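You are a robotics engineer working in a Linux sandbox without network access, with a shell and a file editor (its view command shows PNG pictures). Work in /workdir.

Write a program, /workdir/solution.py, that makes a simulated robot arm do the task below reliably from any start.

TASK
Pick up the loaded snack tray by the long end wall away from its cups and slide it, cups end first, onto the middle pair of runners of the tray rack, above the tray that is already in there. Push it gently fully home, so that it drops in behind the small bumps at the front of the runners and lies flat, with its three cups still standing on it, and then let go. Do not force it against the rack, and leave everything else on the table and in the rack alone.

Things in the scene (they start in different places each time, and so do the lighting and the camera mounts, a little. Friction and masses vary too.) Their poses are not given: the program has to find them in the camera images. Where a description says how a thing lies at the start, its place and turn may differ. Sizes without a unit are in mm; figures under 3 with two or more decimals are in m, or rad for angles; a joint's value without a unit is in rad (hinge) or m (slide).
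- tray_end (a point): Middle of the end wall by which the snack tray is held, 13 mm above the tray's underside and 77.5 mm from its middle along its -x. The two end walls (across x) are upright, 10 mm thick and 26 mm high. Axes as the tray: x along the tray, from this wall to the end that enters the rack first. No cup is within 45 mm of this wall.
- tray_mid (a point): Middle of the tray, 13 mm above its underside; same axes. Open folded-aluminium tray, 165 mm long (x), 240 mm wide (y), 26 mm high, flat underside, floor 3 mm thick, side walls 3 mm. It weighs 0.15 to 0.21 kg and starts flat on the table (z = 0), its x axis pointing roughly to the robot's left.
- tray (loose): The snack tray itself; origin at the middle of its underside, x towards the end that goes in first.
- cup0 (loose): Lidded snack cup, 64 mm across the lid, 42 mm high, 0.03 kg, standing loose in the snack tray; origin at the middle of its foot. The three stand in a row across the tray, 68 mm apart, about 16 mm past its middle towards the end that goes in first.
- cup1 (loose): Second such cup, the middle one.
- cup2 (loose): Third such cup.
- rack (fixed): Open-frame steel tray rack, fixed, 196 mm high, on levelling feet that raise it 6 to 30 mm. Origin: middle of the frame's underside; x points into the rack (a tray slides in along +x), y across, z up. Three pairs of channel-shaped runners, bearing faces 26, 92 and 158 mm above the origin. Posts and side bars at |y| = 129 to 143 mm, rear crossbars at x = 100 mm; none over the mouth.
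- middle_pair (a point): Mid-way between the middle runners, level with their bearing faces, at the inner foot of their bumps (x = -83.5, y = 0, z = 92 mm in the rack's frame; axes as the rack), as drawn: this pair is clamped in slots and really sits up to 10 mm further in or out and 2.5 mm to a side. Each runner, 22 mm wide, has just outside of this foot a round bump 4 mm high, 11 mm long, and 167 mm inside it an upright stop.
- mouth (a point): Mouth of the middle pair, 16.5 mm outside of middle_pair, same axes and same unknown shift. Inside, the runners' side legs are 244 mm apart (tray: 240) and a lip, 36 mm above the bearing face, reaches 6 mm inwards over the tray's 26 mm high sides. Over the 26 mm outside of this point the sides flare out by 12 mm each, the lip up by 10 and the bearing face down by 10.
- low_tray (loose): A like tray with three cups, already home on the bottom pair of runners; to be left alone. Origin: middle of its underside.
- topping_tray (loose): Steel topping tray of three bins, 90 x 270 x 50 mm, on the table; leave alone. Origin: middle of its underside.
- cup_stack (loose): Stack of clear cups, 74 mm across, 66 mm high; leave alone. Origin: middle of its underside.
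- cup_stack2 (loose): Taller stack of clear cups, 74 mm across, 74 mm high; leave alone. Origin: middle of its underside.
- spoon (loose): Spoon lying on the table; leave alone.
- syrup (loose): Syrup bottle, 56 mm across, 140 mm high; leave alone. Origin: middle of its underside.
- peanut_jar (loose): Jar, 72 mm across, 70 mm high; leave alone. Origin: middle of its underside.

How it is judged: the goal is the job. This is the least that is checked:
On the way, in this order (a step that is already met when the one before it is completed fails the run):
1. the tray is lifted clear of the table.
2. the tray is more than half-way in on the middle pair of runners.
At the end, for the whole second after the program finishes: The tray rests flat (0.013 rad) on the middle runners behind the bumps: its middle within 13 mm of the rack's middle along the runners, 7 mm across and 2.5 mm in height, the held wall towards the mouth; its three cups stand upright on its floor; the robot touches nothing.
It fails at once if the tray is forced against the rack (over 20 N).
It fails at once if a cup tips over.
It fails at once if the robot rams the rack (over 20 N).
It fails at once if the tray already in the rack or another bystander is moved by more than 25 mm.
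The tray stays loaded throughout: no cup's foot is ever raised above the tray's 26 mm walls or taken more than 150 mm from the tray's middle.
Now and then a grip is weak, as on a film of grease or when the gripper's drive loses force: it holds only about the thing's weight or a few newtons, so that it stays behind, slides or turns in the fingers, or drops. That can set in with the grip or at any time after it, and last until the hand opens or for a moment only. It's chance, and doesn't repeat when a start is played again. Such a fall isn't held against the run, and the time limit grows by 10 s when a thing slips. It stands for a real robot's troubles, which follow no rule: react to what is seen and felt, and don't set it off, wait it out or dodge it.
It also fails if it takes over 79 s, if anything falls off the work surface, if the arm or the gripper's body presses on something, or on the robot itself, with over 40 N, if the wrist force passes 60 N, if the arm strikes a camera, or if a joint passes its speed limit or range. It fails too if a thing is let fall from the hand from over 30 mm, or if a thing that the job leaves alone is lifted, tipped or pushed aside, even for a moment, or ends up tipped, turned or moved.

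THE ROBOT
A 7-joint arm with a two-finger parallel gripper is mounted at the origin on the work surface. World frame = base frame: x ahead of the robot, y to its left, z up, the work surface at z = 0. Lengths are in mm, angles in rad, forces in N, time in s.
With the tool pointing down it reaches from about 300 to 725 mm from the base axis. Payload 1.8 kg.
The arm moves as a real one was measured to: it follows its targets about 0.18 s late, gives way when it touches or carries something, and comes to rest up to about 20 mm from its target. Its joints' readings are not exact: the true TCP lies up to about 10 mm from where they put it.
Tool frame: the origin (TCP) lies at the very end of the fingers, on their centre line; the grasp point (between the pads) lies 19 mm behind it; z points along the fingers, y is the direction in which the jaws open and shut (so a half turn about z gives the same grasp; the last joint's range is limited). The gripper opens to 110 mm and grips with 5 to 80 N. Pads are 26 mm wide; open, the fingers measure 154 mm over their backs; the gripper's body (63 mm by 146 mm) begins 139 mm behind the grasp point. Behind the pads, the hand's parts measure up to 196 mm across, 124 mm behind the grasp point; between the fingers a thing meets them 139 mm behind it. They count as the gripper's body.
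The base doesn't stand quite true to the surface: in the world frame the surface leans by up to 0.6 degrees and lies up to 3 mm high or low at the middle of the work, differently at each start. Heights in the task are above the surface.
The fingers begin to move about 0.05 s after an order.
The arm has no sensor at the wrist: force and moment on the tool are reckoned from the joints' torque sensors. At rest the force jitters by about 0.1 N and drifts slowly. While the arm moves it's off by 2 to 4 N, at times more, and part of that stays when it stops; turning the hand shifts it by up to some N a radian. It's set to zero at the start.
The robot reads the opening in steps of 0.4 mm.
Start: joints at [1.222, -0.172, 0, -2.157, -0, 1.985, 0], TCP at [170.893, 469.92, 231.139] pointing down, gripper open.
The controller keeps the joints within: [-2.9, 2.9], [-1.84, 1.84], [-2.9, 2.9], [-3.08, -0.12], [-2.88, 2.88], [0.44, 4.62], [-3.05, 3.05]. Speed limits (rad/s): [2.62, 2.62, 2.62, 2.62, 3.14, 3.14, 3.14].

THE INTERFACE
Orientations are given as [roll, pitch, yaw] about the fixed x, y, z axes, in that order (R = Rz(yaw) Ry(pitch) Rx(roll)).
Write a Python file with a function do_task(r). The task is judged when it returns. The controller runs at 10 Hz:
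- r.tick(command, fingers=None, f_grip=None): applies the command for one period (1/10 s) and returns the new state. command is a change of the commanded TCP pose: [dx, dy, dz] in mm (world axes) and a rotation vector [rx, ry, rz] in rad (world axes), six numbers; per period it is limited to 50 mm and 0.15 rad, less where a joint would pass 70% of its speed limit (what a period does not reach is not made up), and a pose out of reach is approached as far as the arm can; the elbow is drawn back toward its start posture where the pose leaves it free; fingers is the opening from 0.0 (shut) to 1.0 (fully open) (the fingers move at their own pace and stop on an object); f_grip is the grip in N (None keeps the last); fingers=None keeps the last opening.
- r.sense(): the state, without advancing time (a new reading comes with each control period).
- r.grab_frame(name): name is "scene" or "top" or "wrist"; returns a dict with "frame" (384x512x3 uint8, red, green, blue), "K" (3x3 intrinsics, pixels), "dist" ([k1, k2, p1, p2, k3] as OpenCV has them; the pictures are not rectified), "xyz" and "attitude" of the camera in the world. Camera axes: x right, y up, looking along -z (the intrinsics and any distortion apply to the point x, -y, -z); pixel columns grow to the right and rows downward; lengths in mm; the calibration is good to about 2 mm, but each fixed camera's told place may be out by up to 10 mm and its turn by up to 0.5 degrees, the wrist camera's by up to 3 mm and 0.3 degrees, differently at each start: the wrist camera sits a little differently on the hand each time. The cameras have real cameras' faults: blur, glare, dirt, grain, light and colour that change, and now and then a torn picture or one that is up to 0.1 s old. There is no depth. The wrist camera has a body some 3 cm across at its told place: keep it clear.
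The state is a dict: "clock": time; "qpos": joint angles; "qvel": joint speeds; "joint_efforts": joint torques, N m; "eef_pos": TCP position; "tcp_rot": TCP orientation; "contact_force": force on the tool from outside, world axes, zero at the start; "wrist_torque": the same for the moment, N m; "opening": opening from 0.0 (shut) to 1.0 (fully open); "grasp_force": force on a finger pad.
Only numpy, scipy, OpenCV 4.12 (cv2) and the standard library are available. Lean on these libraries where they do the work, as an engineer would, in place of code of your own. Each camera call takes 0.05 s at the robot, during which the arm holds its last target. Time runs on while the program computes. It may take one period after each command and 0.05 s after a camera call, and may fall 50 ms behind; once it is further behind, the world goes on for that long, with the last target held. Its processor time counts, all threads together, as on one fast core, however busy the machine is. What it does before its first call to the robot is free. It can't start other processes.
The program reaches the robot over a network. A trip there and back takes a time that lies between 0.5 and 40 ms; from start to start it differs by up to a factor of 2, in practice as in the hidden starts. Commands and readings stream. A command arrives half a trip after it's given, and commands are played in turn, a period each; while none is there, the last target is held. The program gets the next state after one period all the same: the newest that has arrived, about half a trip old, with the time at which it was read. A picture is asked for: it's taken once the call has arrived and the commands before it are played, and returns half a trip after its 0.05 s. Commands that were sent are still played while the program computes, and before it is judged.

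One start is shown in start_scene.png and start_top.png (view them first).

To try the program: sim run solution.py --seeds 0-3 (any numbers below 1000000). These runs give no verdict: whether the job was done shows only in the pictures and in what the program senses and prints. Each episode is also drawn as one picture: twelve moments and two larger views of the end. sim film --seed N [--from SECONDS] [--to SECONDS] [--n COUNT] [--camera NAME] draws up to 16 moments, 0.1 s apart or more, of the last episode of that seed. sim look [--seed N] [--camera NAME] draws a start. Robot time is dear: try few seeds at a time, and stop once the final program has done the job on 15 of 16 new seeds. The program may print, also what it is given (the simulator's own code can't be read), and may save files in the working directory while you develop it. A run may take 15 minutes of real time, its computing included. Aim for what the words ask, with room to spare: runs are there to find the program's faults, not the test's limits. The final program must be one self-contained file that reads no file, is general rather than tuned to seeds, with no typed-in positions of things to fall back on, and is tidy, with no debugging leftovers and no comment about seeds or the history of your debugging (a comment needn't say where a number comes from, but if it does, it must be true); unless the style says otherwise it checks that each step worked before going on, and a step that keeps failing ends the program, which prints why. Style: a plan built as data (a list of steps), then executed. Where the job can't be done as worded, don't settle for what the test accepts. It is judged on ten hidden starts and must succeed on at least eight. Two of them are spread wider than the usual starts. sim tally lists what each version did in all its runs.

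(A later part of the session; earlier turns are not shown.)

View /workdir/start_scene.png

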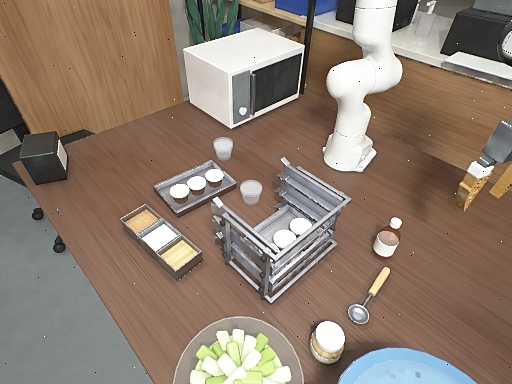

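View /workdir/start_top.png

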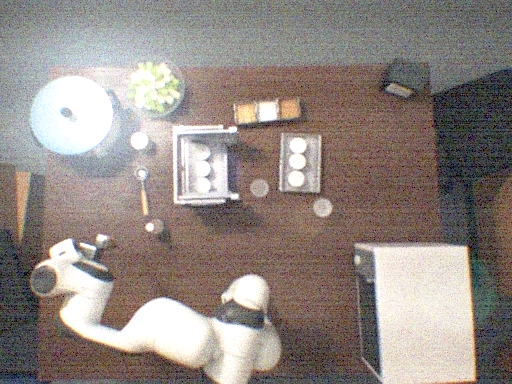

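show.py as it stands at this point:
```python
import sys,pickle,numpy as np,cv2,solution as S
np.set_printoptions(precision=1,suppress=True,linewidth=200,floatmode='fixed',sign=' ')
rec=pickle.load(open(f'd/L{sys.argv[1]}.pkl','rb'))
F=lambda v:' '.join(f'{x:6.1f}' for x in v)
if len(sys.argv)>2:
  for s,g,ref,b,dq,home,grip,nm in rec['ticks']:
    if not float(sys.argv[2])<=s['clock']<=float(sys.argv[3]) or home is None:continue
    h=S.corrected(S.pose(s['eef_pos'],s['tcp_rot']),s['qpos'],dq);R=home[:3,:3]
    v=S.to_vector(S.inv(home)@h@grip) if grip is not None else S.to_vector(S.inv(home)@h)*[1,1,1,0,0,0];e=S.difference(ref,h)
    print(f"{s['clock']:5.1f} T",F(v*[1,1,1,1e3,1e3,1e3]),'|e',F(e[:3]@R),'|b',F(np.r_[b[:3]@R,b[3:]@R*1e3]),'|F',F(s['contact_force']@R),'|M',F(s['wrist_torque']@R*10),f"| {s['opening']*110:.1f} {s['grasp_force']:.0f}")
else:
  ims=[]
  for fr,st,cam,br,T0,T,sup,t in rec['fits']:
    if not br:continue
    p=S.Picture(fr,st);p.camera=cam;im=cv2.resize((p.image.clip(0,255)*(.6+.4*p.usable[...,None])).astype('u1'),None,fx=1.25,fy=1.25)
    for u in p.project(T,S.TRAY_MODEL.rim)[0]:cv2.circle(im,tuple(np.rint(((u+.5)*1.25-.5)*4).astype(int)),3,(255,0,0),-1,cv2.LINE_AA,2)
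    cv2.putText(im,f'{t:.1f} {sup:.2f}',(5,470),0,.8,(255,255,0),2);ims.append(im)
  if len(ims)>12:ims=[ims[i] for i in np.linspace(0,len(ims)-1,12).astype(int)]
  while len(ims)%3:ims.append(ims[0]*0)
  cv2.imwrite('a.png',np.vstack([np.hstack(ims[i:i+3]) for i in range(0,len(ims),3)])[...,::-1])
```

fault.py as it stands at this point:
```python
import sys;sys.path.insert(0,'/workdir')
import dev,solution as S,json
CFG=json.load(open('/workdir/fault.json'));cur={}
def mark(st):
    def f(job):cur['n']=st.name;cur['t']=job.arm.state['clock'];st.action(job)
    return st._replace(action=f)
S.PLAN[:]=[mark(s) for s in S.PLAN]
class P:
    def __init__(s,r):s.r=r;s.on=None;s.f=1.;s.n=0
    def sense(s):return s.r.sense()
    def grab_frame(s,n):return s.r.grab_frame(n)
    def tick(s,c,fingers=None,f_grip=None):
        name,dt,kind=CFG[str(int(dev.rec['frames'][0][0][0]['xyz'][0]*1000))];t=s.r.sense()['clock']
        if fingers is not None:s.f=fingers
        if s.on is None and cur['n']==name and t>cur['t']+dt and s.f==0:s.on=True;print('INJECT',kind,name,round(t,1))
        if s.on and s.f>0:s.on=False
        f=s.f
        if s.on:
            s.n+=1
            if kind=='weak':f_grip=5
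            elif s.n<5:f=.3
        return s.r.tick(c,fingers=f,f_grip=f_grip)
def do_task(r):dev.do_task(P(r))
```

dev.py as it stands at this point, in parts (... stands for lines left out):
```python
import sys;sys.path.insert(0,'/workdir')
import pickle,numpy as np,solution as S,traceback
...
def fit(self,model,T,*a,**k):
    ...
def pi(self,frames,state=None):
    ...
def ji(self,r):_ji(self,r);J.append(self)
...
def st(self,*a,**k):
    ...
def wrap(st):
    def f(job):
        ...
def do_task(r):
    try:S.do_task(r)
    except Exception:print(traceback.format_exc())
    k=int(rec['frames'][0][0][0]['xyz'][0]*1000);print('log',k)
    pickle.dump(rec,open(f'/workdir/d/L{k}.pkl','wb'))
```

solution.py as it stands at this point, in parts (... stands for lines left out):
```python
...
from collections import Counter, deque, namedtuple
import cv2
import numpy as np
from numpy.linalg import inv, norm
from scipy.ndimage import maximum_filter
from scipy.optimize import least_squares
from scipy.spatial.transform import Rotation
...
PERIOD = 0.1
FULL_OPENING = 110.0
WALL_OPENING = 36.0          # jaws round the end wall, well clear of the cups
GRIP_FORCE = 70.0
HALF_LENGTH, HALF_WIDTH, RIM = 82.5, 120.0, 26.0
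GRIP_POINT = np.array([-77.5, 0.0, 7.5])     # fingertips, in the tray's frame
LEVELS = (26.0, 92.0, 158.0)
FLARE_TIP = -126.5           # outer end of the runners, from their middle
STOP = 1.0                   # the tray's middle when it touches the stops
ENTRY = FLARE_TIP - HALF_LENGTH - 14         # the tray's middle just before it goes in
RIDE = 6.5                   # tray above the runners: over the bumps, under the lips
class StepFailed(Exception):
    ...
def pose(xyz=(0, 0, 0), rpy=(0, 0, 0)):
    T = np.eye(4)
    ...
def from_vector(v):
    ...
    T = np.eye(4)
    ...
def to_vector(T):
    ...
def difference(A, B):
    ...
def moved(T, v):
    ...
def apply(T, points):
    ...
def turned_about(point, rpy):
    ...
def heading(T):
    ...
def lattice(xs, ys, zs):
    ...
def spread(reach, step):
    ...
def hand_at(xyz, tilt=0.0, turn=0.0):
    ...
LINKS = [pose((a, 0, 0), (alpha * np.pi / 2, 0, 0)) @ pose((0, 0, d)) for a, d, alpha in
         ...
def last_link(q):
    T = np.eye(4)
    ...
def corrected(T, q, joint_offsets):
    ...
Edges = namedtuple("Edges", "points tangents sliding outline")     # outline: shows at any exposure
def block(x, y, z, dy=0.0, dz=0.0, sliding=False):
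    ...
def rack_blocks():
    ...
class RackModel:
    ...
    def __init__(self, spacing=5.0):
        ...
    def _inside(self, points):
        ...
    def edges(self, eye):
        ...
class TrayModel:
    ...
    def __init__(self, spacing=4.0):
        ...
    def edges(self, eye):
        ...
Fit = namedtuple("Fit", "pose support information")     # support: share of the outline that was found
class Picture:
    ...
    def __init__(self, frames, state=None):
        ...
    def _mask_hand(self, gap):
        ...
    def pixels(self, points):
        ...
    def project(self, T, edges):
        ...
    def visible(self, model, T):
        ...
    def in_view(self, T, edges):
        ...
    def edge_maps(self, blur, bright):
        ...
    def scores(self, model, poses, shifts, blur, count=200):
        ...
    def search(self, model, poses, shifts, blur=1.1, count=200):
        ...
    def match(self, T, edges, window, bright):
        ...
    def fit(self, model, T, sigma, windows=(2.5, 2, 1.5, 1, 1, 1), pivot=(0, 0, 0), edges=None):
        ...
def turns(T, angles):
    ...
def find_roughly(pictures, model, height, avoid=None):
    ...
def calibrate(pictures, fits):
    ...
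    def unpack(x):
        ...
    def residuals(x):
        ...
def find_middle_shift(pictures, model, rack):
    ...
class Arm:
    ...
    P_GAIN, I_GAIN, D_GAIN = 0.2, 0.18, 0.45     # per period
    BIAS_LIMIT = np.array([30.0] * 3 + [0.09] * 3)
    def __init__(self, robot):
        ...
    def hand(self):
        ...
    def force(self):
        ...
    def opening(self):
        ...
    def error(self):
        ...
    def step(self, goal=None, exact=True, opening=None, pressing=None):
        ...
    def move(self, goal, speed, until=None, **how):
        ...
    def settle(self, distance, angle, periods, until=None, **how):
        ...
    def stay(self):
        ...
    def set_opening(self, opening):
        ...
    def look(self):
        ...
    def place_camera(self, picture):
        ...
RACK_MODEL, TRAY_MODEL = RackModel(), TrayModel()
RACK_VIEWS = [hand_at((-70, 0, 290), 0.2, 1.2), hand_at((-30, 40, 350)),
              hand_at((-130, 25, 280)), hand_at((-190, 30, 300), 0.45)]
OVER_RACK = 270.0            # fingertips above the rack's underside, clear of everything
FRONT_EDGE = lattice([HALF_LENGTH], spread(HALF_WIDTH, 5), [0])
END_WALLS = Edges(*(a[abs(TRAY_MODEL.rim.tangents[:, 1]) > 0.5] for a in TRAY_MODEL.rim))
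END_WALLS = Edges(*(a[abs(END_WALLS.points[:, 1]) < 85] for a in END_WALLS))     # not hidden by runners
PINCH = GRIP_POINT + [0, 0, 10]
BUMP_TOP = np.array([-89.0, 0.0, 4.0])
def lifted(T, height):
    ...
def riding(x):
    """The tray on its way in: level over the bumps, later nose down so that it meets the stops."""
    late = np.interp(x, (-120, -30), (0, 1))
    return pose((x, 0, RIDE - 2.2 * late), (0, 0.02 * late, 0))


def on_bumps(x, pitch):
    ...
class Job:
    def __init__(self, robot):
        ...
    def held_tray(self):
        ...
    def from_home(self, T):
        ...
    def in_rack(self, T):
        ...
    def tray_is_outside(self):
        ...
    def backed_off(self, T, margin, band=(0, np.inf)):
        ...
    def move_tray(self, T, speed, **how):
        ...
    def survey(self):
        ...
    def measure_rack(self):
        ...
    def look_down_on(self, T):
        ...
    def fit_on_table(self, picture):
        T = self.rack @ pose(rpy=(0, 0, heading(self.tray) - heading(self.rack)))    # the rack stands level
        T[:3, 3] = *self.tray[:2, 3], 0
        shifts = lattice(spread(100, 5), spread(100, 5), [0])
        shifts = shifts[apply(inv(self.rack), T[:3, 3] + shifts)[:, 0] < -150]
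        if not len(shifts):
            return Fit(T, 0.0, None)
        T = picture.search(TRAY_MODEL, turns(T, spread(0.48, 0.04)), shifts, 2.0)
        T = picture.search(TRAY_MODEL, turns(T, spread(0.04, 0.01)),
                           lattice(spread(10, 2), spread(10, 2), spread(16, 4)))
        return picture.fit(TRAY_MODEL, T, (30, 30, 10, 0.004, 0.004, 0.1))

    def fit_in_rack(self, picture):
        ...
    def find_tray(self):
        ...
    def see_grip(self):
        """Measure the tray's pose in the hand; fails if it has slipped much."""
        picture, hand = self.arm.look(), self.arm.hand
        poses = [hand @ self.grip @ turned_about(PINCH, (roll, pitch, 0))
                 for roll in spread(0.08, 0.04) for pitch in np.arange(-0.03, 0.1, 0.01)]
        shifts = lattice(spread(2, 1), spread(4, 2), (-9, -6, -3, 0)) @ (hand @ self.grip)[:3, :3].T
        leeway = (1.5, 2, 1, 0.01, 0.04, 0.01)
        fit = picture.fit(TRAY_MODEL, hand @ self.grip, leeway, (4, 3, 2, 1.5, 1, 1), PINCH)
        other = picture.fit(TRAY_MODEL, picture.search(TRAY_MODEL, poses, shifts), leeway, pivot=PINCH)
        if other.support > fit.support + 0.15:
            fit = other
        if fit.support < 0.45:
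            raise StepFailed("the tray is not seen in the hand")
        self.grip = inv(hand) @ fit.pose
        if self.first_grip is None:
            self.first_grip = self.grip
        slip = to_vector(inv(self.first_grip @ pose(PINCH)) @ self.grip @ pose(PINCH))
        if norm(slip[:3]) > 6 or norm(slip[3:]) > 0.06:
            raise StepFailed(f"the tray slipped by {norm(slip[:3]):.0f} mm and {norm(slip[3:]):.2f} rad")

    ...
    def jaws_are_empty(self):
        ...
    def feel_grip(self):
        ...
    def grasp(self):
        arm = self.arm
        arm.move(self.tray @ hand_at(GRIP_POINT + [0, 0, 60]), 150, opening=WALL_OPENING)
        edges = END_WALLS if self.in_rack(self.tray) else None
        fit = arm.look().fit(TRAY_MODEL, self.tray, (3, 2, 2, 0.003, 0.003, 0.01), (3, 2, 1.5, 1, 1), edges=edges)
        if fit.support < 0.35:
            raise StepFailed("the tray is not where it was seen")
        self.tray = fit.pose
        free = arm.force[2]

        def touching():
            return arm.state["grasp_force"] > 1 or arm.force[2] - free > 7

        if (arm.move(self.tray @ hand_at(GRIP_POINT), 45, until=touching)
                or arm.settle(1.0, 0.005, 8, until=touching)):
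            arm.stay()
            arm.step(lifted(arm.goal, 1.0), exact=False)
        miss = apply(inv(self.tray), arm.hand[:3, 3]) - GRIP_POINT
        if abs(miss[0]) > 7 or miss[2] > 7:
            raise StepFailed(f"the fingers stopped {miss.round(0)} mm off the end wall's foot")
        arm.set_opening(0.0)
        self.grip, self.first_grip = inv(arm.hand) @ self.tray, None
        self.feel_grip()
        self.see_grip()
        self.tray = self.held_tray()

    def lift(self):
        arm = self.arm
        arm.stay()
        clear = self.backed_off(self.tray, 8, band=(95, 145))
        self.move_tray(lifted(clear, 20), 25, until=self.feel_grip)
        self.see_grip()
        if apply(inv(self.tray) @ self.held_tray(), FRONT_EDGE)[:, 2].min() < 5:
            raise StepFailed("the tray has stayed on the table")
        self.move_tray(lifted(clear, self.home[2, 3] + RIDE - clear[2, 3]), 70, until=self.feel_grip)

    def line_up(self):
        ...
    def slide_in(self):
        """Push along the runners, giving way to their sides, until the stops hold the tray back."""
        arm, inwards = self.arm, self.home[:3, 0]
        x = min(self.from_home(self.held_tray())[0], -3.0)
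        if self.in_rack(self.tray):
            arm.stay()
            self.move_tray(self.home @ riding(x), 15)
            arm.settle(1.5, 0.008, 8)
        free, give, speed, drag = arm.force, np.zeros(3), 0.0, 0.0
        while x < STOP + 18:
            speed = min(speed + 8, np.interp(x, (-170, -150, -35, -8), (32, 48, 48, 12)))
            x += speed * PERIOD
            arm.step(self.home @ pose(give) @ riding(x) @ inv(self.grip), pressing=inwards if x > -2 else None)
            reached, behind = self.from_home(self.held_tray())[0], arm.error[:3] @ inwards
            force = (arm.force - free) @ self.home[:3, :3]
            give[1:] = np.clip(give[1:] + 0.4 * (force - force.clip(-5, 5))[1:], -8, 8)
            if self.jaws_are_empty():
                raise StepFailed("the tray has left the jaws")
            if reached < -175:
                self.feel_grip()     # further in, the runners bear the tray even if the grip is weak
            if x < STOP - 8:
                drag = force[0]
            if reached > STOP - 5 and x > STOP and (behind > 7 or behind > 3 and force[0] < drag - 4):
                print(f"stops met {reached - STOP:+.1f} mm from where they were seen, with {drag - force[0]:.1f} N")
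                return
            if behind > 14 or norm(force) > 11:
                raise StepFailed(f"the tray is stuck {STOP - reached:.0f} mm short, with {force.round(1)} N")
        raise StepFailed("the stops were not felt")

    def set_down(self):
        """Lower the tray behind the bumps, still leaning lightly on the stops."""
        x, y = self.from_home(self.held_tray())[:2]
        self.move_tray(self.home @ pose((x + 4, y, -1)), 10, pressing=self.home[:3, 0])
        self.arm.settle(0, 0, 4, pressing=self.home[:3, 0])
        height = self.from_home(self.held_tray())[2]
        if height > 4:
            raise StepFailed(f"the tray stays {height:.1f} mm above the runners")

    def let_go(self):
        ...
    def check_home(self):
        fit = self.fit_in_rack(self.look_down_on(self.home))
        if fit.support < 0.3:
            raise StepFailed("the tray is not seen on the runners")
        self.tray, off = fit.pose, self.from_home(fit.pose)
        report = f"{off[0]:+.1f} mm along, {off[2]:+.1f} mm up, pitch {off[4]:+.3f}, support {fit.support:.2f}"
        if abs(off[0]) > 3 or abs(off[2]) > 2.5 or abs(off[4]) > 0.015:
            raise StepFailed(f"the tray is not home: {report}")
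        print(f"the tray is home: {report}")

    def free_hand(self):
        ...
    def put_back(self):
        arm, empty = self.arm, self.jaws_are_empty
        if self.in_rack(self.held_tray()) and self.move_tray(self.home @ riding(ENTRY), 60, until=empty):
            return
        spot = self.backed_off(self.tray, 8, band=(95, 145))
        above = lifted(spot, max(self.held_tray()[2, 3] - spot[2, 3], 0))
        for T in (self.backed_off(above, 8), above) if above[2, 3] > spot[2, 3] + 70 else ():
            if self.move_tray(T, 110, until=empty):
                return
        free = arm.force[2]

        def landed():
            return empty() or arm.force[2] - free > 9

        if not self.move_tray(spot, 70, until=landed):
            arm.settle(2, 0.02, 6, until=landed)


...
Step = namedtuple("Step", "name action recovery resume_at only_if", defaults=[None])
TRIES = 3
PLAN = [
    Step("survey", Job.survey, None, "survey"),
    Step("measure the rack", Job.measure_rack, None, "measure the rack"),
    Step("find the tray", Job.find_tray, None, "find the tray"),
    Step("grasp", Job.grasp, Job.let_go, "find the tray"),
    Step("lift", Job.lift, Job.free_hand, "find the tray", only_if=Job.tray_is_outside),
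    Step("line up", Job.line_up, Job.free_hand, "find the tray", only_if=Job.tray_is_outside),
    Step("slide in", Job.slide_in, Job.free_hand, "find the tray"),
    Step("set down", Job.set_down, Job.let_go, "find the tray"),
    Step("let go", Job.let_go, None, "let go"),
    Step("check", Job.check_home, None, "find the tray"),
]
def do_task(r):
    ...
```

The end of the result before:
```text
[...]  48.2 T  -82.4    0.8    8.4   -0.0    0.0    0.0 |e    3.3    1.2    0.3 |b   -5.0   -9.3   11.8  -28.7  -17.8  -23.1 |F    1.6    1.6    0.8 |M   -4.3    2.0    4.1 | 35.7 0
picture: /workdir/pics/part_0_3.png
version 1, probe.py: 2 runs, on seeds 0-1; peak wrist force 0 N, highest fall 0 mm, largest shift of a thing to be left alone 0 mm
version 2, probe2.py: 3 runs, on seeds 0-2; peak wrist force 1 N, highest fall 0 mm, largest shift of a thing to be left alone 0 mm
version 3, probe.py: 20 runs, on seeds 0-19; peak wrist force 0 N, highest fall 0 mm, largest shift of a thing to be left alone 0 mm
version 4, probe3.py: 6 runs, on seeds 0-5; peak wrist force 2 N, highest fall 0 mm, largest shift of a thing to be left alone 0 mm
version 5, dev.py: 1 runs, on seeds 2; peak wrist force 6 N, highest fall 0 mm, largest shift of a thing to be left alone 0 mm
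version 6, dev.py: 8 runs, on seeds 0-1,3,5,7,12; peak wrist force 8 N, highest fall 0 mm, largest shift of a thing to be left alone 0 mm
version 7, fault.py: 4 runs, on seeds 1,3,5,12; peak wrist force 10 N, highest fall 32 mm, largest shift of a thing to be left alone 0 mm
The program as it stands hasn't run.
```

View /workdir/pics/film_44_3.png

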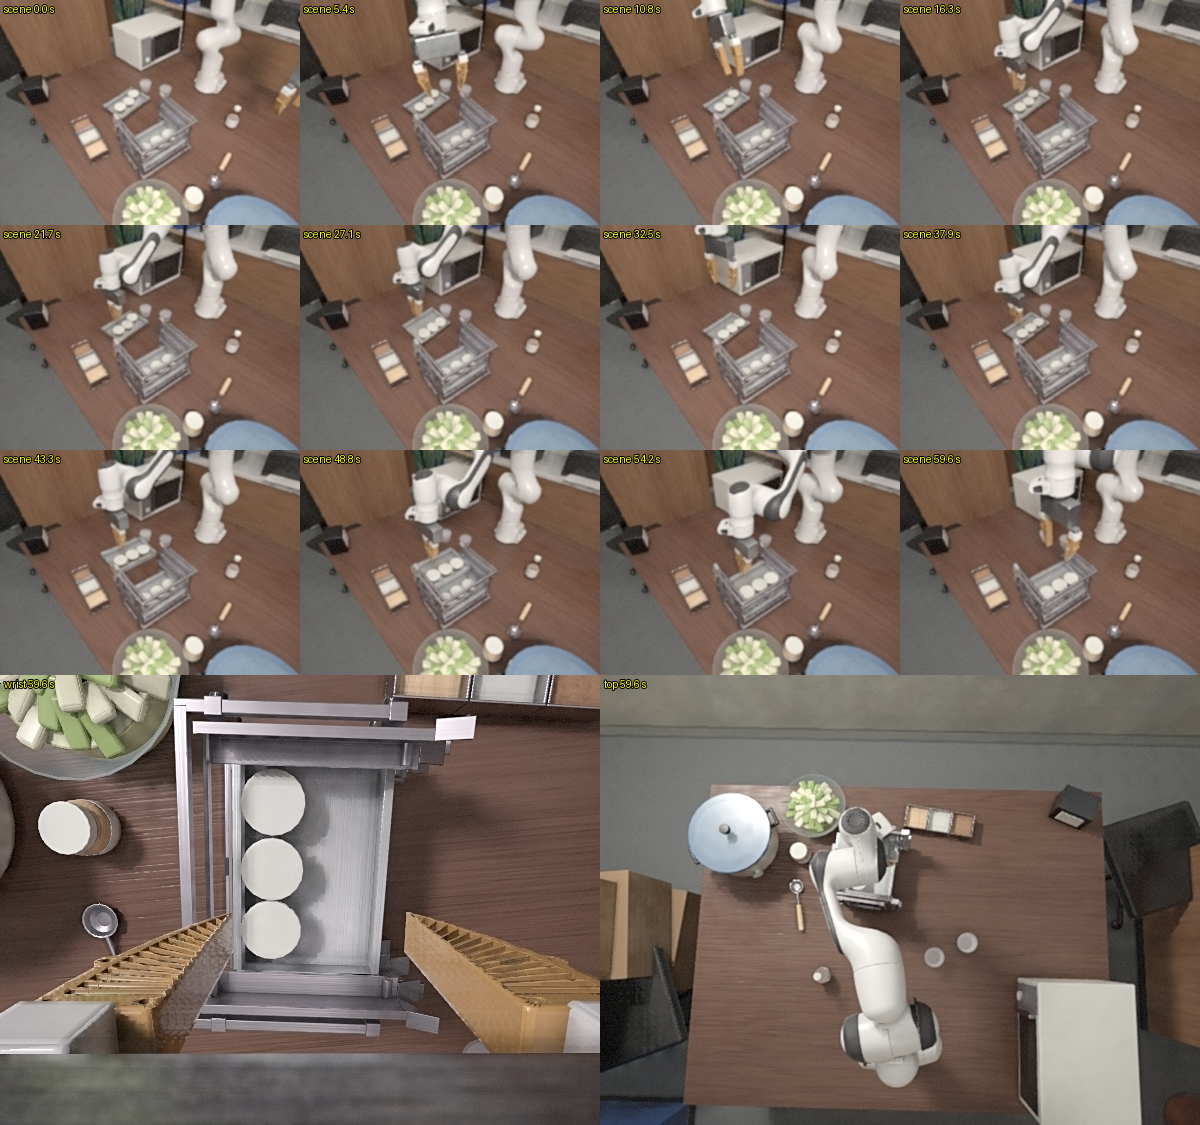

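```bash
cd /workdir; sim film --seed 3 --from 24.4 --to 28.9 --n 16 --camera wrist; python3 show.py 267491 19.8 20.6 | cut -c1-60
```

```bash
cd /workdir; cp "$(ls -t pics/part* | head -1)" a.png
```

View /workdir/a.png

```text
picture: /workdir/pics/part_1_3.png
 19.9 T -422.9   36.2  -97.1   -0.0    0.0   -0.0 |e    0.4 
 20.0 T -346.7   55.0 -103.2   -0.2   -0.5  212.0 |e    0.4 
 20.4 T -347.3   55.0 -103.1   -1.1   -2.5  211.9 |e   -0.0 
 20.5 T -347.3   55.0 -103.0   -1.2   -2.7  211.8 |e   -0.0 
 20.6 T -347.3   55.0 -103.0   -1.6   -3.5  211.4 |e   -0.0
```

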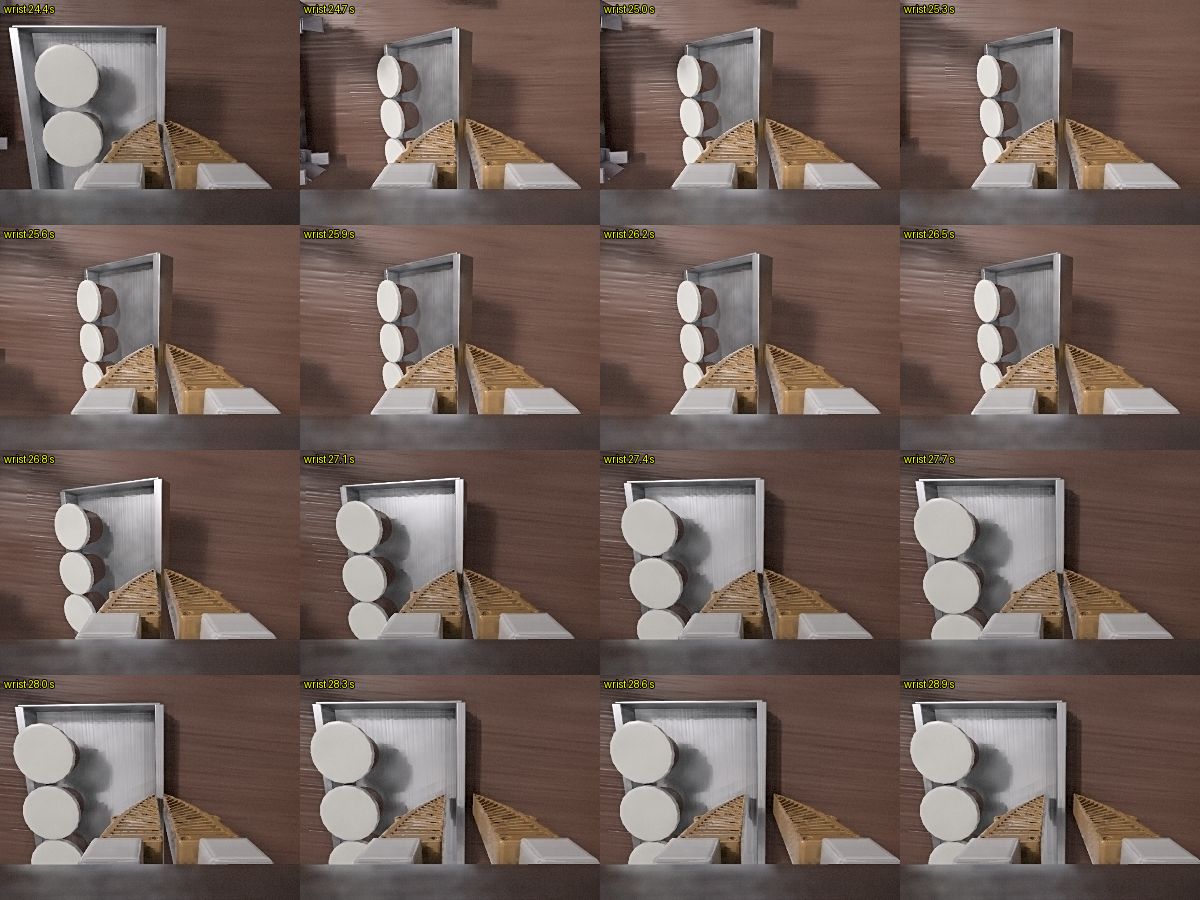

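```bash
cd /workdir; python3 - <<'E'
s=open('solution.py').read()
def R(a,b):
    global s
    assert a in s,a
    s=s.replace(a,b)
R("RIDE - 2.2 * late), (0, 0.02 * late, 0))","RIDE - 1.7 * late), (0, 0.01 * late, 0))")
R('''        x, y = self.from_home(self.held_tray())[:2]
        self.move_tray(self.home @ pose((x + 4, y, -1)), 10, pressing=self.home[:3, 0])
        self.arm.settle(0, 0, 4, pressing=self.home[:3, 0])
        height = self.from_home(self.held_tray())[2]
        if height > 4:
            raise StepFailed(f"the tray stays {height:.1f} mm above the runners")
''','''        arm, inwards = self.arm, self.home[:3, 0]
        x, y = self.from_home(self.held_tray())[:2]
        self.move_tray(self.home @ pose((x + 9, y, -1)), 8, pressing=inwards)
        for _ in range(4):
            arm.step(pressing=inwards)
        height = self.from_home(self.held_tray())[2]
        if height > 8:
            raise StepFailed(f"the tray stays {height:.1f} mm above the runners")
''')
R("if abs(off[0]) > 3 or abs(off[2]) > 2.5 or abs(off[4]) > 0.015:","if not -2 < off[0] < 3 or abs(off[2]) > 2.5 or abs(off[4]) > 0.012:")
R('''        self.move_tray(lifted(clear, 20), 25, until=self.feel_grip)
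''','''        if norm(difference(clear, self.tray)) > 4:
            self.move_tray(lifted(clear, 5), 30, until=self.feel_grip)
        self.move_tray(lifted(clear, 20), 25, until=self.feel_grip)
''')
R('''        for T in (self.backed_off(above, 8), above) if above[2, 3] > spot[2, 3] + 70 else ():
            if self.move_tray(T, 110, until=empty):
                return
''','''        if norm(difference(above, self.held_tray())[:2]) > 15:
            for T in (self.backed_off(above, 8), above):
                if self.move_tray(T, 110, until=empty):
                    return
''')
open('solution.py','w').write(s)
E
echo '{"267440":["lift",0.9,"drop"],"268153":["slide in",2.2,"drop"],"278800":["slide in",3.2,"drop"],"304969":["slide in",0.9,"weak"]}' > fault.json
sed -i 's/elif s.n<5:f=.3/elif s.n<8:f=.5/' fault.py
sim run fault.py --seeds 0,2,4,6 | grep -v 'survey\|measure the'
```

```text
seed 0: ran (62.17 s, 3.21 s of it while the program computed)
  peaks (forces smoothed over 0.04 s; joint_speed as a share of its limit): {'wrist_N': 8.48, 'joint_speed': 0.4}
  printed:
    rack at [538.2  99.3  27.9], middle pair shifted by [ 3. -1.], support 0.58, misfit 4.2
      [11.5 find the tray] [1.] err [11.4  5.1 10.2] 
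      [14.4 grasp] [1. 1. 1.] err [10.1  4.8  4.6] tip [-76.9  -2.4   5.4] touch 0.0
      [20.1 lift] [1. 1.] err [4.4 5.3 9.9] grip [-0.   0.  -0.  -0.9  3.4  0.9]
      [23.6 line up] [0.69 0.58] err [5.3 4.4 2.7] grip [ 0.  -0.  -0.  -1.6  6.4  0.8]
    INJECT drop slide in 31.2
      [27.9 slide in] [] err [10.6  4.   9.3] grip [ 0.  -0.  -0.  -1.6  6.4  0.8]
    32.3 s: 'slide in' failed: the tray is stuck 71 mm short, with [-5.7  1.   9.4] N
      [35.6 find the tray] [0.07 0.58] err [ 8.7 16.8  6.6] 
      [37.2 grasp] [0.84 0.35 0.31] err [6.6 8.9 8.3] tip [-77.5   0.1   6.8] touch 0.0
    41.6 s: 'grasp' failed: the tray is not seen in the hand
      [44.0 find the tray] [0.08 0.57] err [13.6 16.6  6.4] 
      [45.5 grasp] [0.56 0.34 0.31] err [7.8 8.2 8.5] tip [-77.3   0.5   5.9] touch 0.0
    50.0 s: 'grasp' failed: the tray is not seen in the hand
      [52.4 find the tray] [0.01 0.58] err [ 6.8 17.7  6.3] 
      [54.0 grasp] [0.56 0.37 0.36] err [6.6 8.2 8.2] tip [-78.    0.6   6. ] touch 0.0
    58.4 s: 'grasp' failed: the tray is not seen in the hand
    giving up: 'grasp' failed 3 times
    log 278800
seed 2: stopped at 79.00 s: out of time (79.0 s, 3.57 s of it while the program computed)
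  peaks (forces smoothed over 0.04 s; joint_speed as a share of its limit): {'wrist_N': 6.01, 'joint_speed': 0.4}
  printed:
    rack at [580.3 104.9  17.5], middle pair shifted by [-4.5 -1. ], support 0.86, misfit 4.8
      [11.7 find the tray] [1.] err [ 8.4  5.4 11.8] 
      [15.1 grasp] [1. 1. 1.] err [8.2 7.8 9.5] tip [-78.3  -1.7   5.9] touch 0.0
      [21.1 lift] [] err [0.  0.  0.5] grip [ 0.  0.  0. -0.  0.  0.]
    21.5 s: 'lift' failed: the grip has gone weak
      [25.0 find the tray] [1.] err [14.2 17.5 10.4] 
      [26.6 grasp] [1. 1. 1.] err [4.6 6.1 7.1] tip [-78.4  -0.5   6.1] touch 0.0
      [32.6 lift] [] err [0. 0. 0.] grip [ 0.  0.  0. -0.  0.  0.]
    32.7 s: 'lift' failed: the grip has gone weak
      [36.2 find the tray] [1.] err [16.2 16.  10.4] 
      [37.9 grasp] [1. 1. 1.] err [5.5 5.3 7.2] tip [-78.4  -0.7   6.1] touch 0.0
      [43.7 lift] [1. 1.] err [4.7 5.6 9.6] grip [-0.   0.  -0.2 -0.  30.  -0.2]
      [47.2 line up] [1.   0.99] err [5.7 4.1 2.3] grip [-0.1  0.1 -0.1 -0.2 30.   0.7]
    INJECT drop slide in 54.3
      [52.0 slide in] [] err [3.4 7.6 5.5] grip [-0.1  0.1 -0.1 -0.2 30.   0.7]
    55.3 s: 'slide in' failed: the tray has left the jaws
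      [57.6 find the tray] [0.39 0.58] err [ 8.4 16.3  8.6] 
      [59.3 grasp] [0.03] err [4.7 8.4 7.8] 
    61.5 s: 'grasp' failed: the tray is not where it was seen
      [63.6 find the tray] [0.95] err [10.2 14.7  8.6] 
      [65.1 grasp] [1.] err [4.6 8.4 6.2] 
    69.2 s: 'grasp' failed: the fingers stopped [-5. -4. 35.] mm off the end wall's foot
      [71.9 find the tray] [0.98] err [10.3 21.2 10.2] 
      [73.5 grasp] [1.] err [3.9 6.8 7.5] 
seed 4: ran (53.33 s, 2.87 s of it while the program computed)
  peaks (forces smoothed over 0.04 s; joint_speed as a share of its limit): {'wrist_N': 4.91, 'joint_speed': 0.41}
  printed:
    rack at [589.4 104.6  19.8], middle pair shifted by [9.  0.5], support 0.84, misfit 7.3
      [11.2 find the tray] [1.] err [12.2 13.9  9. ] 
      [14.1 grasp] [0.99 1.   0.98] err [10.5 10.7  7.4] tip [-77.9  -2.3   7. ] touch 1.0
    INJECT drop lift 20.6
      [19.6 lift] [] err [ 0.7  6.3 10.6] grip [ 0. -0.  0. -0. -0.  0.]
    20.8 s: 'lift' failed: the grip has gone weak
      [24.5 find the tray] [1.] err [ 5.5 16.8 11.1] 
      [26.1 grasp] [0.99 0.78 0.99] err [3.2 7.4 6.7] tip [-78.   -0.5   6.8] touch 0.8
      [32.0 lift] [1. 1.] err [2.2 7.  9.6] grip [-0.1 -0.   0.   0.2  7.1  1.7]
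      [35.5 line up] [0.97 0.78] err [8.8 5.7 3.5] grip [ 0.2 -0.1  0.   1.2 11.6  1.6]
    stops met +0.7 mm from where they were seen, with 3.5 N
      [39.2 slide in] [] err [7.4 3.3 2. ] grip [ 0.2 -0.1  0.   1.2 11.6  1.6]
      [46.5 set down] [] err [9.8 1.9 1.4] [ 1.2  0.3 -0.1 12.   5.  -9.7]
      [48.0 let go] [] err [3.9 6.  5.2] 
    the tray is home: +0.3 mm along, -0.7 mm up, pitch -0.000, support 1.00
      [50.4 check] [1.] err [ 8.8 10.6  6.7] 
    log 267440
seed 6: ran (59.51 s, 3.02 s of it while the program computed)
  peaks (forces smoothed over 0.04 s; joint_speed as a share of its limit): {'wrist_N': 4.91, 'joint_speed': 0.4}
  printed:
    rack at [535.6 154.1  27.8], middle pair shifted by [5.5 0. ], support 0.83, misfit 4.5
      [11.1 find the tray] [1.] err [12.7  7.3  9.2] 
      [14.2 grasp] [1. 1. 1.] err [11.7  5.2  4.5] tip [-77.7  -2.1   5.4] touch 0.0
      [19.9 lift] [1. 1.] err [ 3.4  6.4 10.1] grip [-0.  -0.  -0.  -0.1  5.7 -0.5]
      [23.4 line up] [0.8  0.42] err [5.7 5.  2.5] grip [ 0.1  0.  -0.  -0.2  8.5 -1.2]
    INJECT weak slide in 27.8
      [26.8 slide in] [] err [3.8 1.7 2.5] grip [ 0.1  0.  -0.  -0.2  8.5 -1.2]
    28.1 s: 'slide in' failed: the grip has gone weak
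      [31.4 find the tray] [0.96] err [ 8.1 18.2  9.5] 
      [33.0 grasp] [0.93 0.9  0.71] err [6.5 6.7 7.5] tip [-78.   -0.6   6.3] touch 0.0
      [39.0 lift] [0.9 0.9] err [2.8 6.  9.8] grip [-0.2  0.1  0.  -0.2  9.4  0.5]
      [42.6 line up] [0.68 0.67] err [7.1 5.3 3.1] grip [-0.1  0.2  0.  -0.2 11.4  0. ]
    stops met +0.8 mm from where they were seen, with 2.8 N
      [45.4 slide in] [] err [7.4 1.4 1.7] grip [-0.1  0.2  0.  -0.2 11.4  0. ]
      [52.7 set down] [] err [9.8 1.9 1.9] [ 1.4  1.1  0.2 -2.7  6.6 -9.2]
      [54.2 let go] [] err [4.  5.2 5.6] 
    the tray is home: +1.0 mm along, -0.1 mm up, pitch -0.001, support 0.57
      [56.6 check] [0.57] err [ 4.6 15.   7.3] 
    log 304969
seed 0 drawn, picture: /workdir/pics/film_48_0.png
seed 2 drawn, picture: /workdir/pics/film_48_2.png
seed 4 drawn, picture: /workdir/pics/film_48_4.png
seed 6 drawn, picture: /workdir/pics/film_48_6.png
4 run
```

```bash
cd /workdir; python3 - <<'E'
import pickle,numpy as np,glob
for fn in sorted(glob.glob('d/L*.pkl')):
    rec=pickle.load(open(fn,'rb'));out=[];last=None
    for t in rec['ticks']:
        s=t[0];v=(round(s['opening']*110,1),round(s['grasp_force']/4)*4)
        if v[0]<13 and v!=last:out.append(f"{s['clock']:.1f}:{v[0]}/{v[1]}")
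        last=v
    print(fn,' '.join(out[:40]))
E
python3 show.py 278800; sim film --seed 2 --from 54 --to 70 --n 16 --camera wrist; cp "$(ls -t pics/part* | head -1)" b.png
```

View /workdir/a.png

View /workdir/b.png

```text
d/L244379.pkl 21.0:8.1/28 21.1:7.4/68 22.4:7.4/72 41.4:9.1/8
d/L265078.pkl 19.0:7.4/68 19.3:7.4/72 30.4:12.3/0 30.9:7.0/68 32.4:7.0/72 35.5:11.9/0 43.0:7.4/68 44.0:7.4/72 45.0:7.4/68 45.2:7.4/72 48.0:12.3/0
d/L267440.pkl 19.1:7.7/72 20.7:10.5/0 21.6:7.4/68 21.7:10.5/0 31.5:7.7/72 48.1:10.5/0
d/L267491.pkl 19.7:8.1/28 19.8:7.4/68 20.6:7.4/72 24.6:10.5/4 26.8:12.3/4 26.9:11.6/4 26.9:10.5/4 27.1:10.2/4 27.1:9.5/4 27.2:9.1/4 27.4:8.8/4 27.6:9.1/4 28.1:8.8/4 37.7:8.1/28 37.8:7.4/68 39.1:7.4/72 54.4:9.1/8
d/L268153.pkl 18.9:8.1/32 19.0:7.7/72 37.3:9.1/8
d/L268396.pkl 19.9:7.7/72 30.6:9.8/4 32.2:9.5/4 36.8:10.5/0
d/L269431.pkl 19.9:9.5/4 20.2:12.3/0 29.8:7.4/68 30.1:8.8/12 30.5:9.1/12 30.7:6.3/72 30.9:6.3/68 31.0:6.3/72 31.1:6.3/68 31.2:11.2/0 40.9:6.3/72 41.0:6.3/68 42.3:6.3/72 58.8:11.2/0
d/L278800.pkl 19.5:7.4/72 19.6:7.4/68 20.4:7.4/72 31.3:10.5/0 32.2:6.0/68 33.4:9.1/0 41.0:7.4/72 41.1:7.4/68 41.7:10.5/0 49.4:7.4/72 49.5:7.4/68 50.1:10.5/0 57.8:7.4/72 57.9:7.4/68 58.5:10.5/0
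d/L304969.pkl 19.3:7.4/72 27.9:10.2/4 28.5:10.5/4 28.6:10.9/4 28.9:12.3/4 29.0:4.6/0 29.1:0.7/0 29.2:3.5/0 38.5:7.4/72 38.6:7.4/68 39.9:7.4/72 54.3:10.5/0
picture: /workdir/pics/part_2_2.png
```

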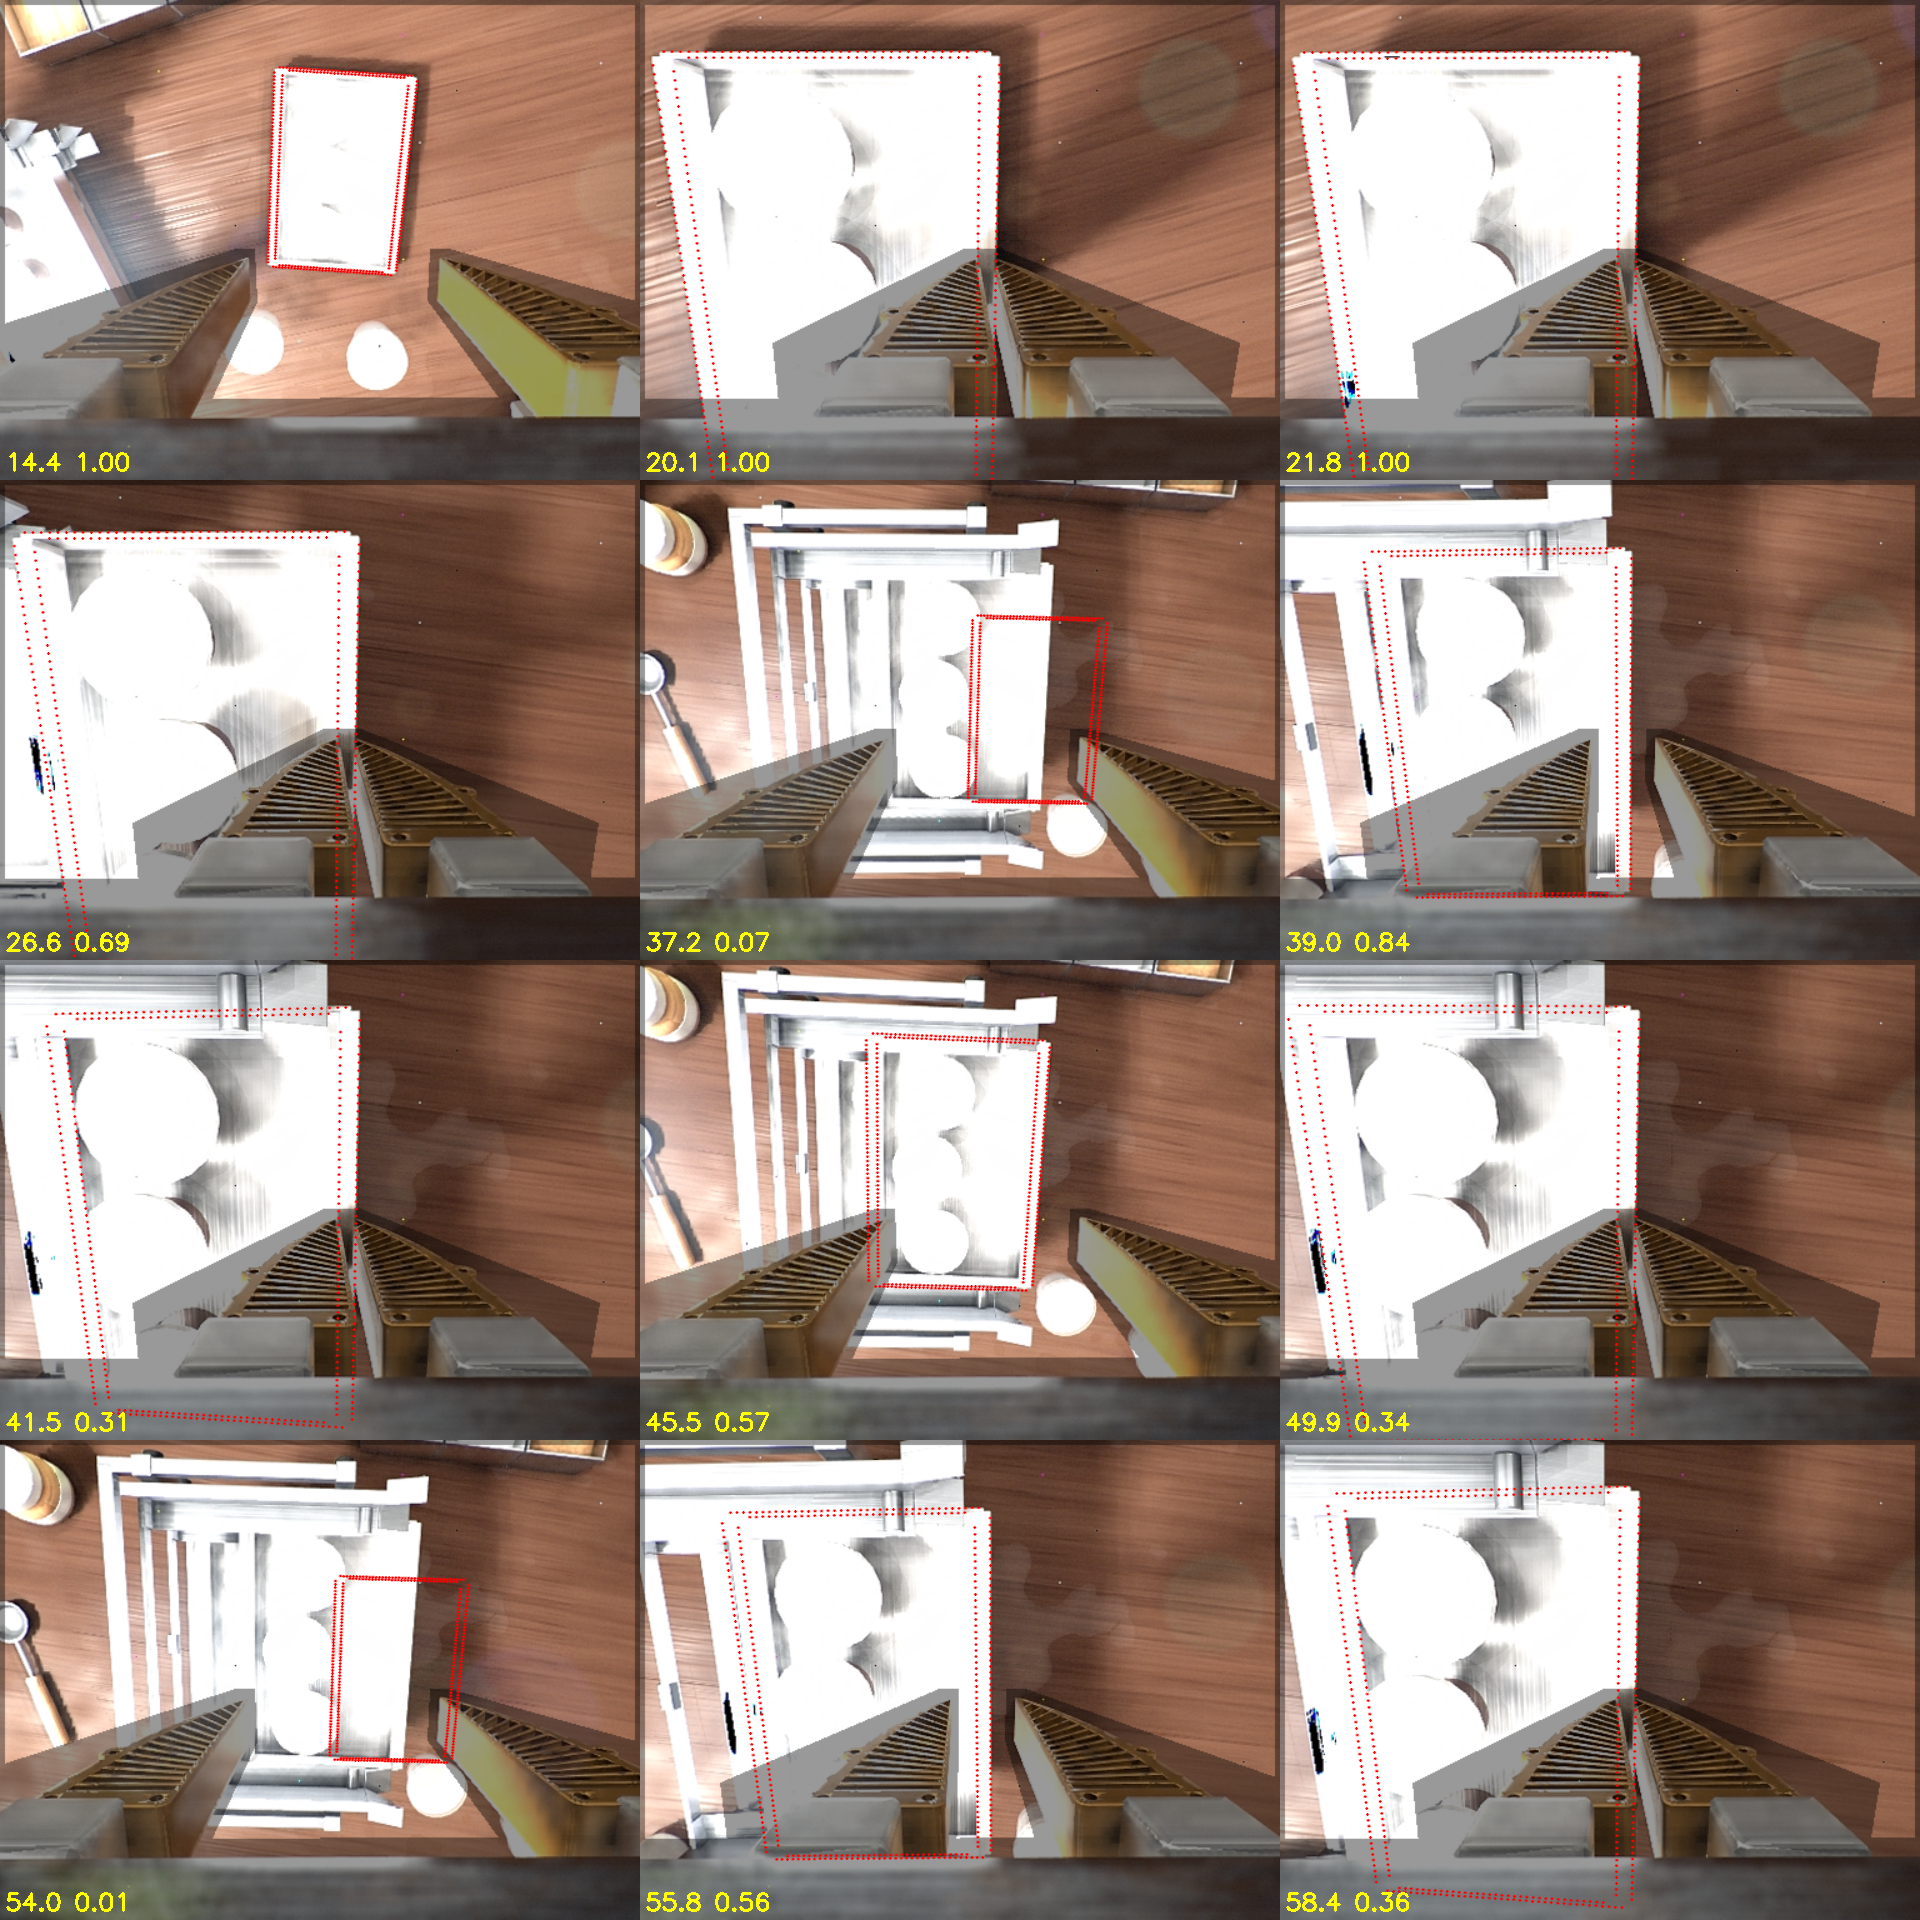

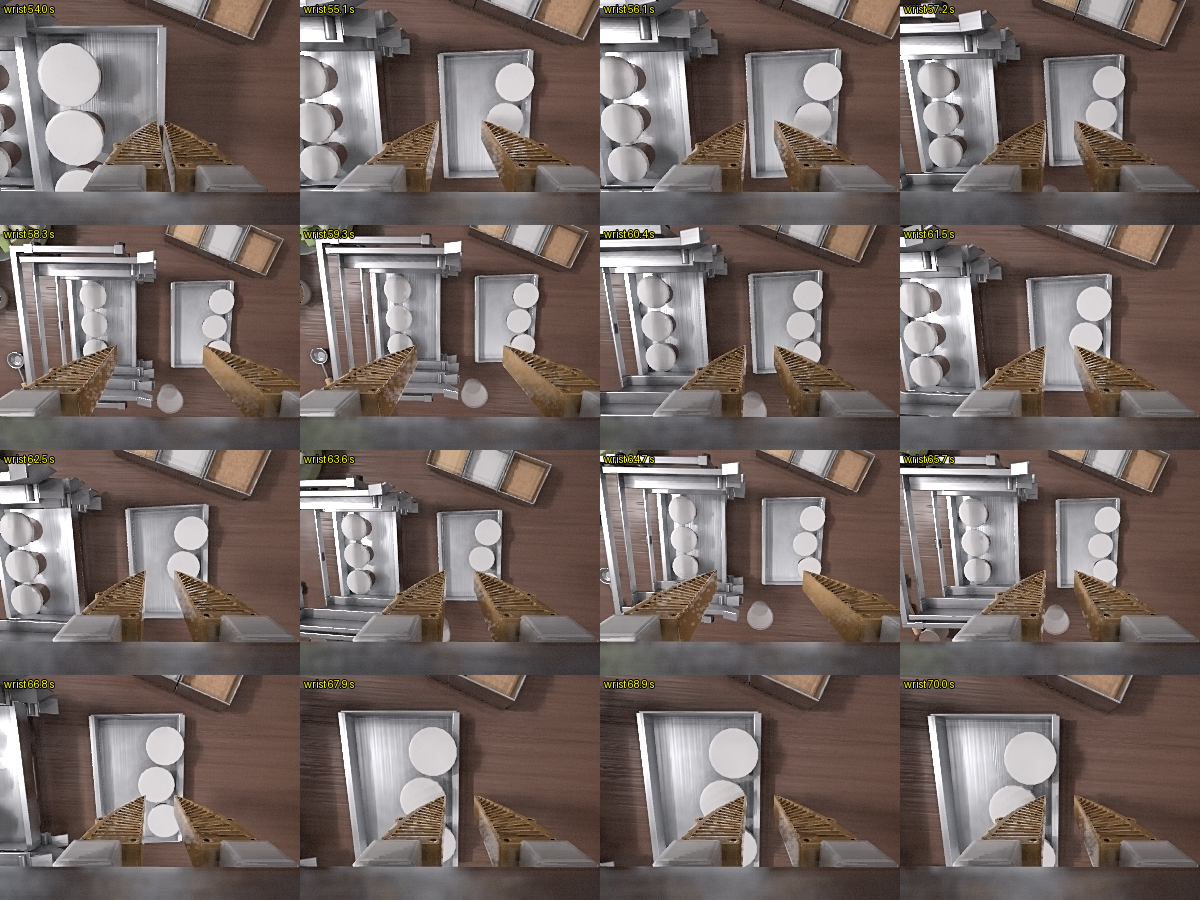

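```bash
cd /workdir; python3 - <<'E'
s=open('solution.py').read()
def R(a,b):
    global s
    assert a in s,a
    s=s.replace(a,b)
R('''        self.see_grip()
        self.tray = self.held_tray()
''','''        if self.tray_is_outside():       # in the rack, the runners hide too much of the rim
            self.see_grip()
            self.tray = self.held_tray()
''')
R("leeway, (4, 3, 2, 1.5, 1, 1), PINCH)","leeway, pivot=PINCH)")
R("if other.support > fit.support + 0.15:","if other.support > max(fit.support + 0.15, 0.65):")
R('''if fit.support < 0.45:
            raise StepFailed("the tray is not seen in''','''if fit.support < 0.35:
            raise StepFailed("the tray is not seen in''')
R("T[:3, 3] = *self.tray[:2, 3], 0","T[:3, 3] = *self.backed_off(self.tray, 0)[:2, 3], 0")
R('''        shifts = lattice(spread(100, 5), spread(100, 5), [0])
        shifts = shifts[apply(inv(self.rack), T[:3, 3] + shifts)[:, 0] < -150]
        if not len(shifts):
            return Fit(T, 0.0, None)
''','''        shifts = lattice(spread(100, 5), spread(100, 5), [0])
        shifts = shifts[apply(inv(self.rack), T[:3, 3] + shifts)[:, 0] < -150]     # not the low tray
''')
open('solution.py','w').write(s)
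E
sim run dev.py --seeds 1,2 | grep -v 'survey\|measure the'
cat > op.py <<'E'
import pickle,sys
for k in sys.argv[1:]:
    rec=pickle.load(open(f'd/L{k}.pkl','rb'));out=[];last=None
    for t in rec['ticks']:
        s=t[0];v=(round(s['opening']*110,1),round(s['grasp_force']/10)*10)
        if v[0]<13 and v!=last:out.append(f"{s['clock']:.1f}:{v[0]}/{s['grasp_force']:.0f}")
        last=v
    print(k,' '.join(out[:40]))
E
python3 op.py 268153 269431
```

```text
seed 1: ran (42.28 s, 2.46 s of it while the program computed)
  peaks (forces smoothed over 0.04 s; joint_speed as a share of its limit): {'wrist_N': 4.48, 'joint_speed': 0.4}
  printed:
    rack at [543.8 174.8  13.1], middle pair shifted by [0.  2.5], support 0.84, misfit 5.7
      [11.0 find the tray] [1.] err [12.  14.5  9.5] 
      [14.1 grasp] [1.   0.94 0.94] err [9.4 9.1 8.1] tip [-78.7  -1.    6.2] touch 0.0
      [20.0 lift] [0.98 0.98] err [2.7 6.9 9.5] grip [ 0.  -0.1  0.   0.4  5.1  1.2]
      [23.4 line up] [0.94 0.94] err [3.2 6.3 2.7] grip [-0.3 -0.   0.1  0.3  5.3  1.8]
    stops met +0.9 mm from where they were seen, with 3.1 N
      [28.3 slide in] [] err [7.7 2.8 1.2] grip [-0.3 -0.   0.1  0.3  5.3  1.8]
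      [35.7 set down] [] err [10.1  1.8  2.2] [ 1.6 -0.3 -0.2  9.8 10.3 -8.4]
      [37.2 let go] [] err [4.9 6.9 5.2] 
    the tray is home: +1.1 mm along, -0.2 mm up, pitch -0.001, support 0.57
      [39.5 check] [0.57] err [5.2 8.5 5.4] 
    log 269431
seed 2: ran (43.63 s, 2.58 s of it while the program computed)
  peaks (forces smoothed over 0.04 s; joint_speed as a share of its limit): {'wrist_N': 4.37, 'joint_speed': 0.4}
  printed:
    rack at [580.3 104.9  17.6], middle pair shifted by [-4.5 -1. ], support 0.86, misfit 4.8
      [11.6 find the tray] [1.] err [ 8.4  5.4 11.7] 
      [14.9 grasp] [1. 1. 1.] err [8.2 7.8 9.4] tip [-78.3  -1.7   5.9] touch 0.0
      [20.9 lift] [1. 1.] err [ 4.6  6.  10. ] grip [ 0.   0.  -0.  -0.7  6.2  0.5]
      [24.4 line up] [1. 1.] err [4.9 5.1 2.9] grip [-0.1  0.2 -0.  -0.7  6.   1.2]
    stops met +1.0 mm from where they were seen, with 2.6 N
      [29.4 slide in] [] err [7.3 7.8 3.7] grip [-0.1  0.2 -0.  -0.7  6.   1.2]
      [36.8 set down] [] err [9.9 2.5 1.7] [  1.3   1.3  -0.   -1.4   6.7 -10. ]
      [38.3 let go] [] err [4.7 5.5 7.2] 
    the tray is home: +0.4 mm along, -0.6 mm up, pitch -0.000, support 0.67
      [40.7 check] [0.67] err [ 5.5 15.5  6.9] 
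    log 268153
seed 1 drawn, picture: /workdir/pics/film_50_1.png
seed 2 drawn, picture: /workdir/pics/film_50_2.png
2 run
268153 20.4:8.1/29 20.5:7.7/70 38.4:9.1/8
269431 19.5:7.4/70 35.4:7.7/70 36.4:7.4/70 37.3:12.3/0
```

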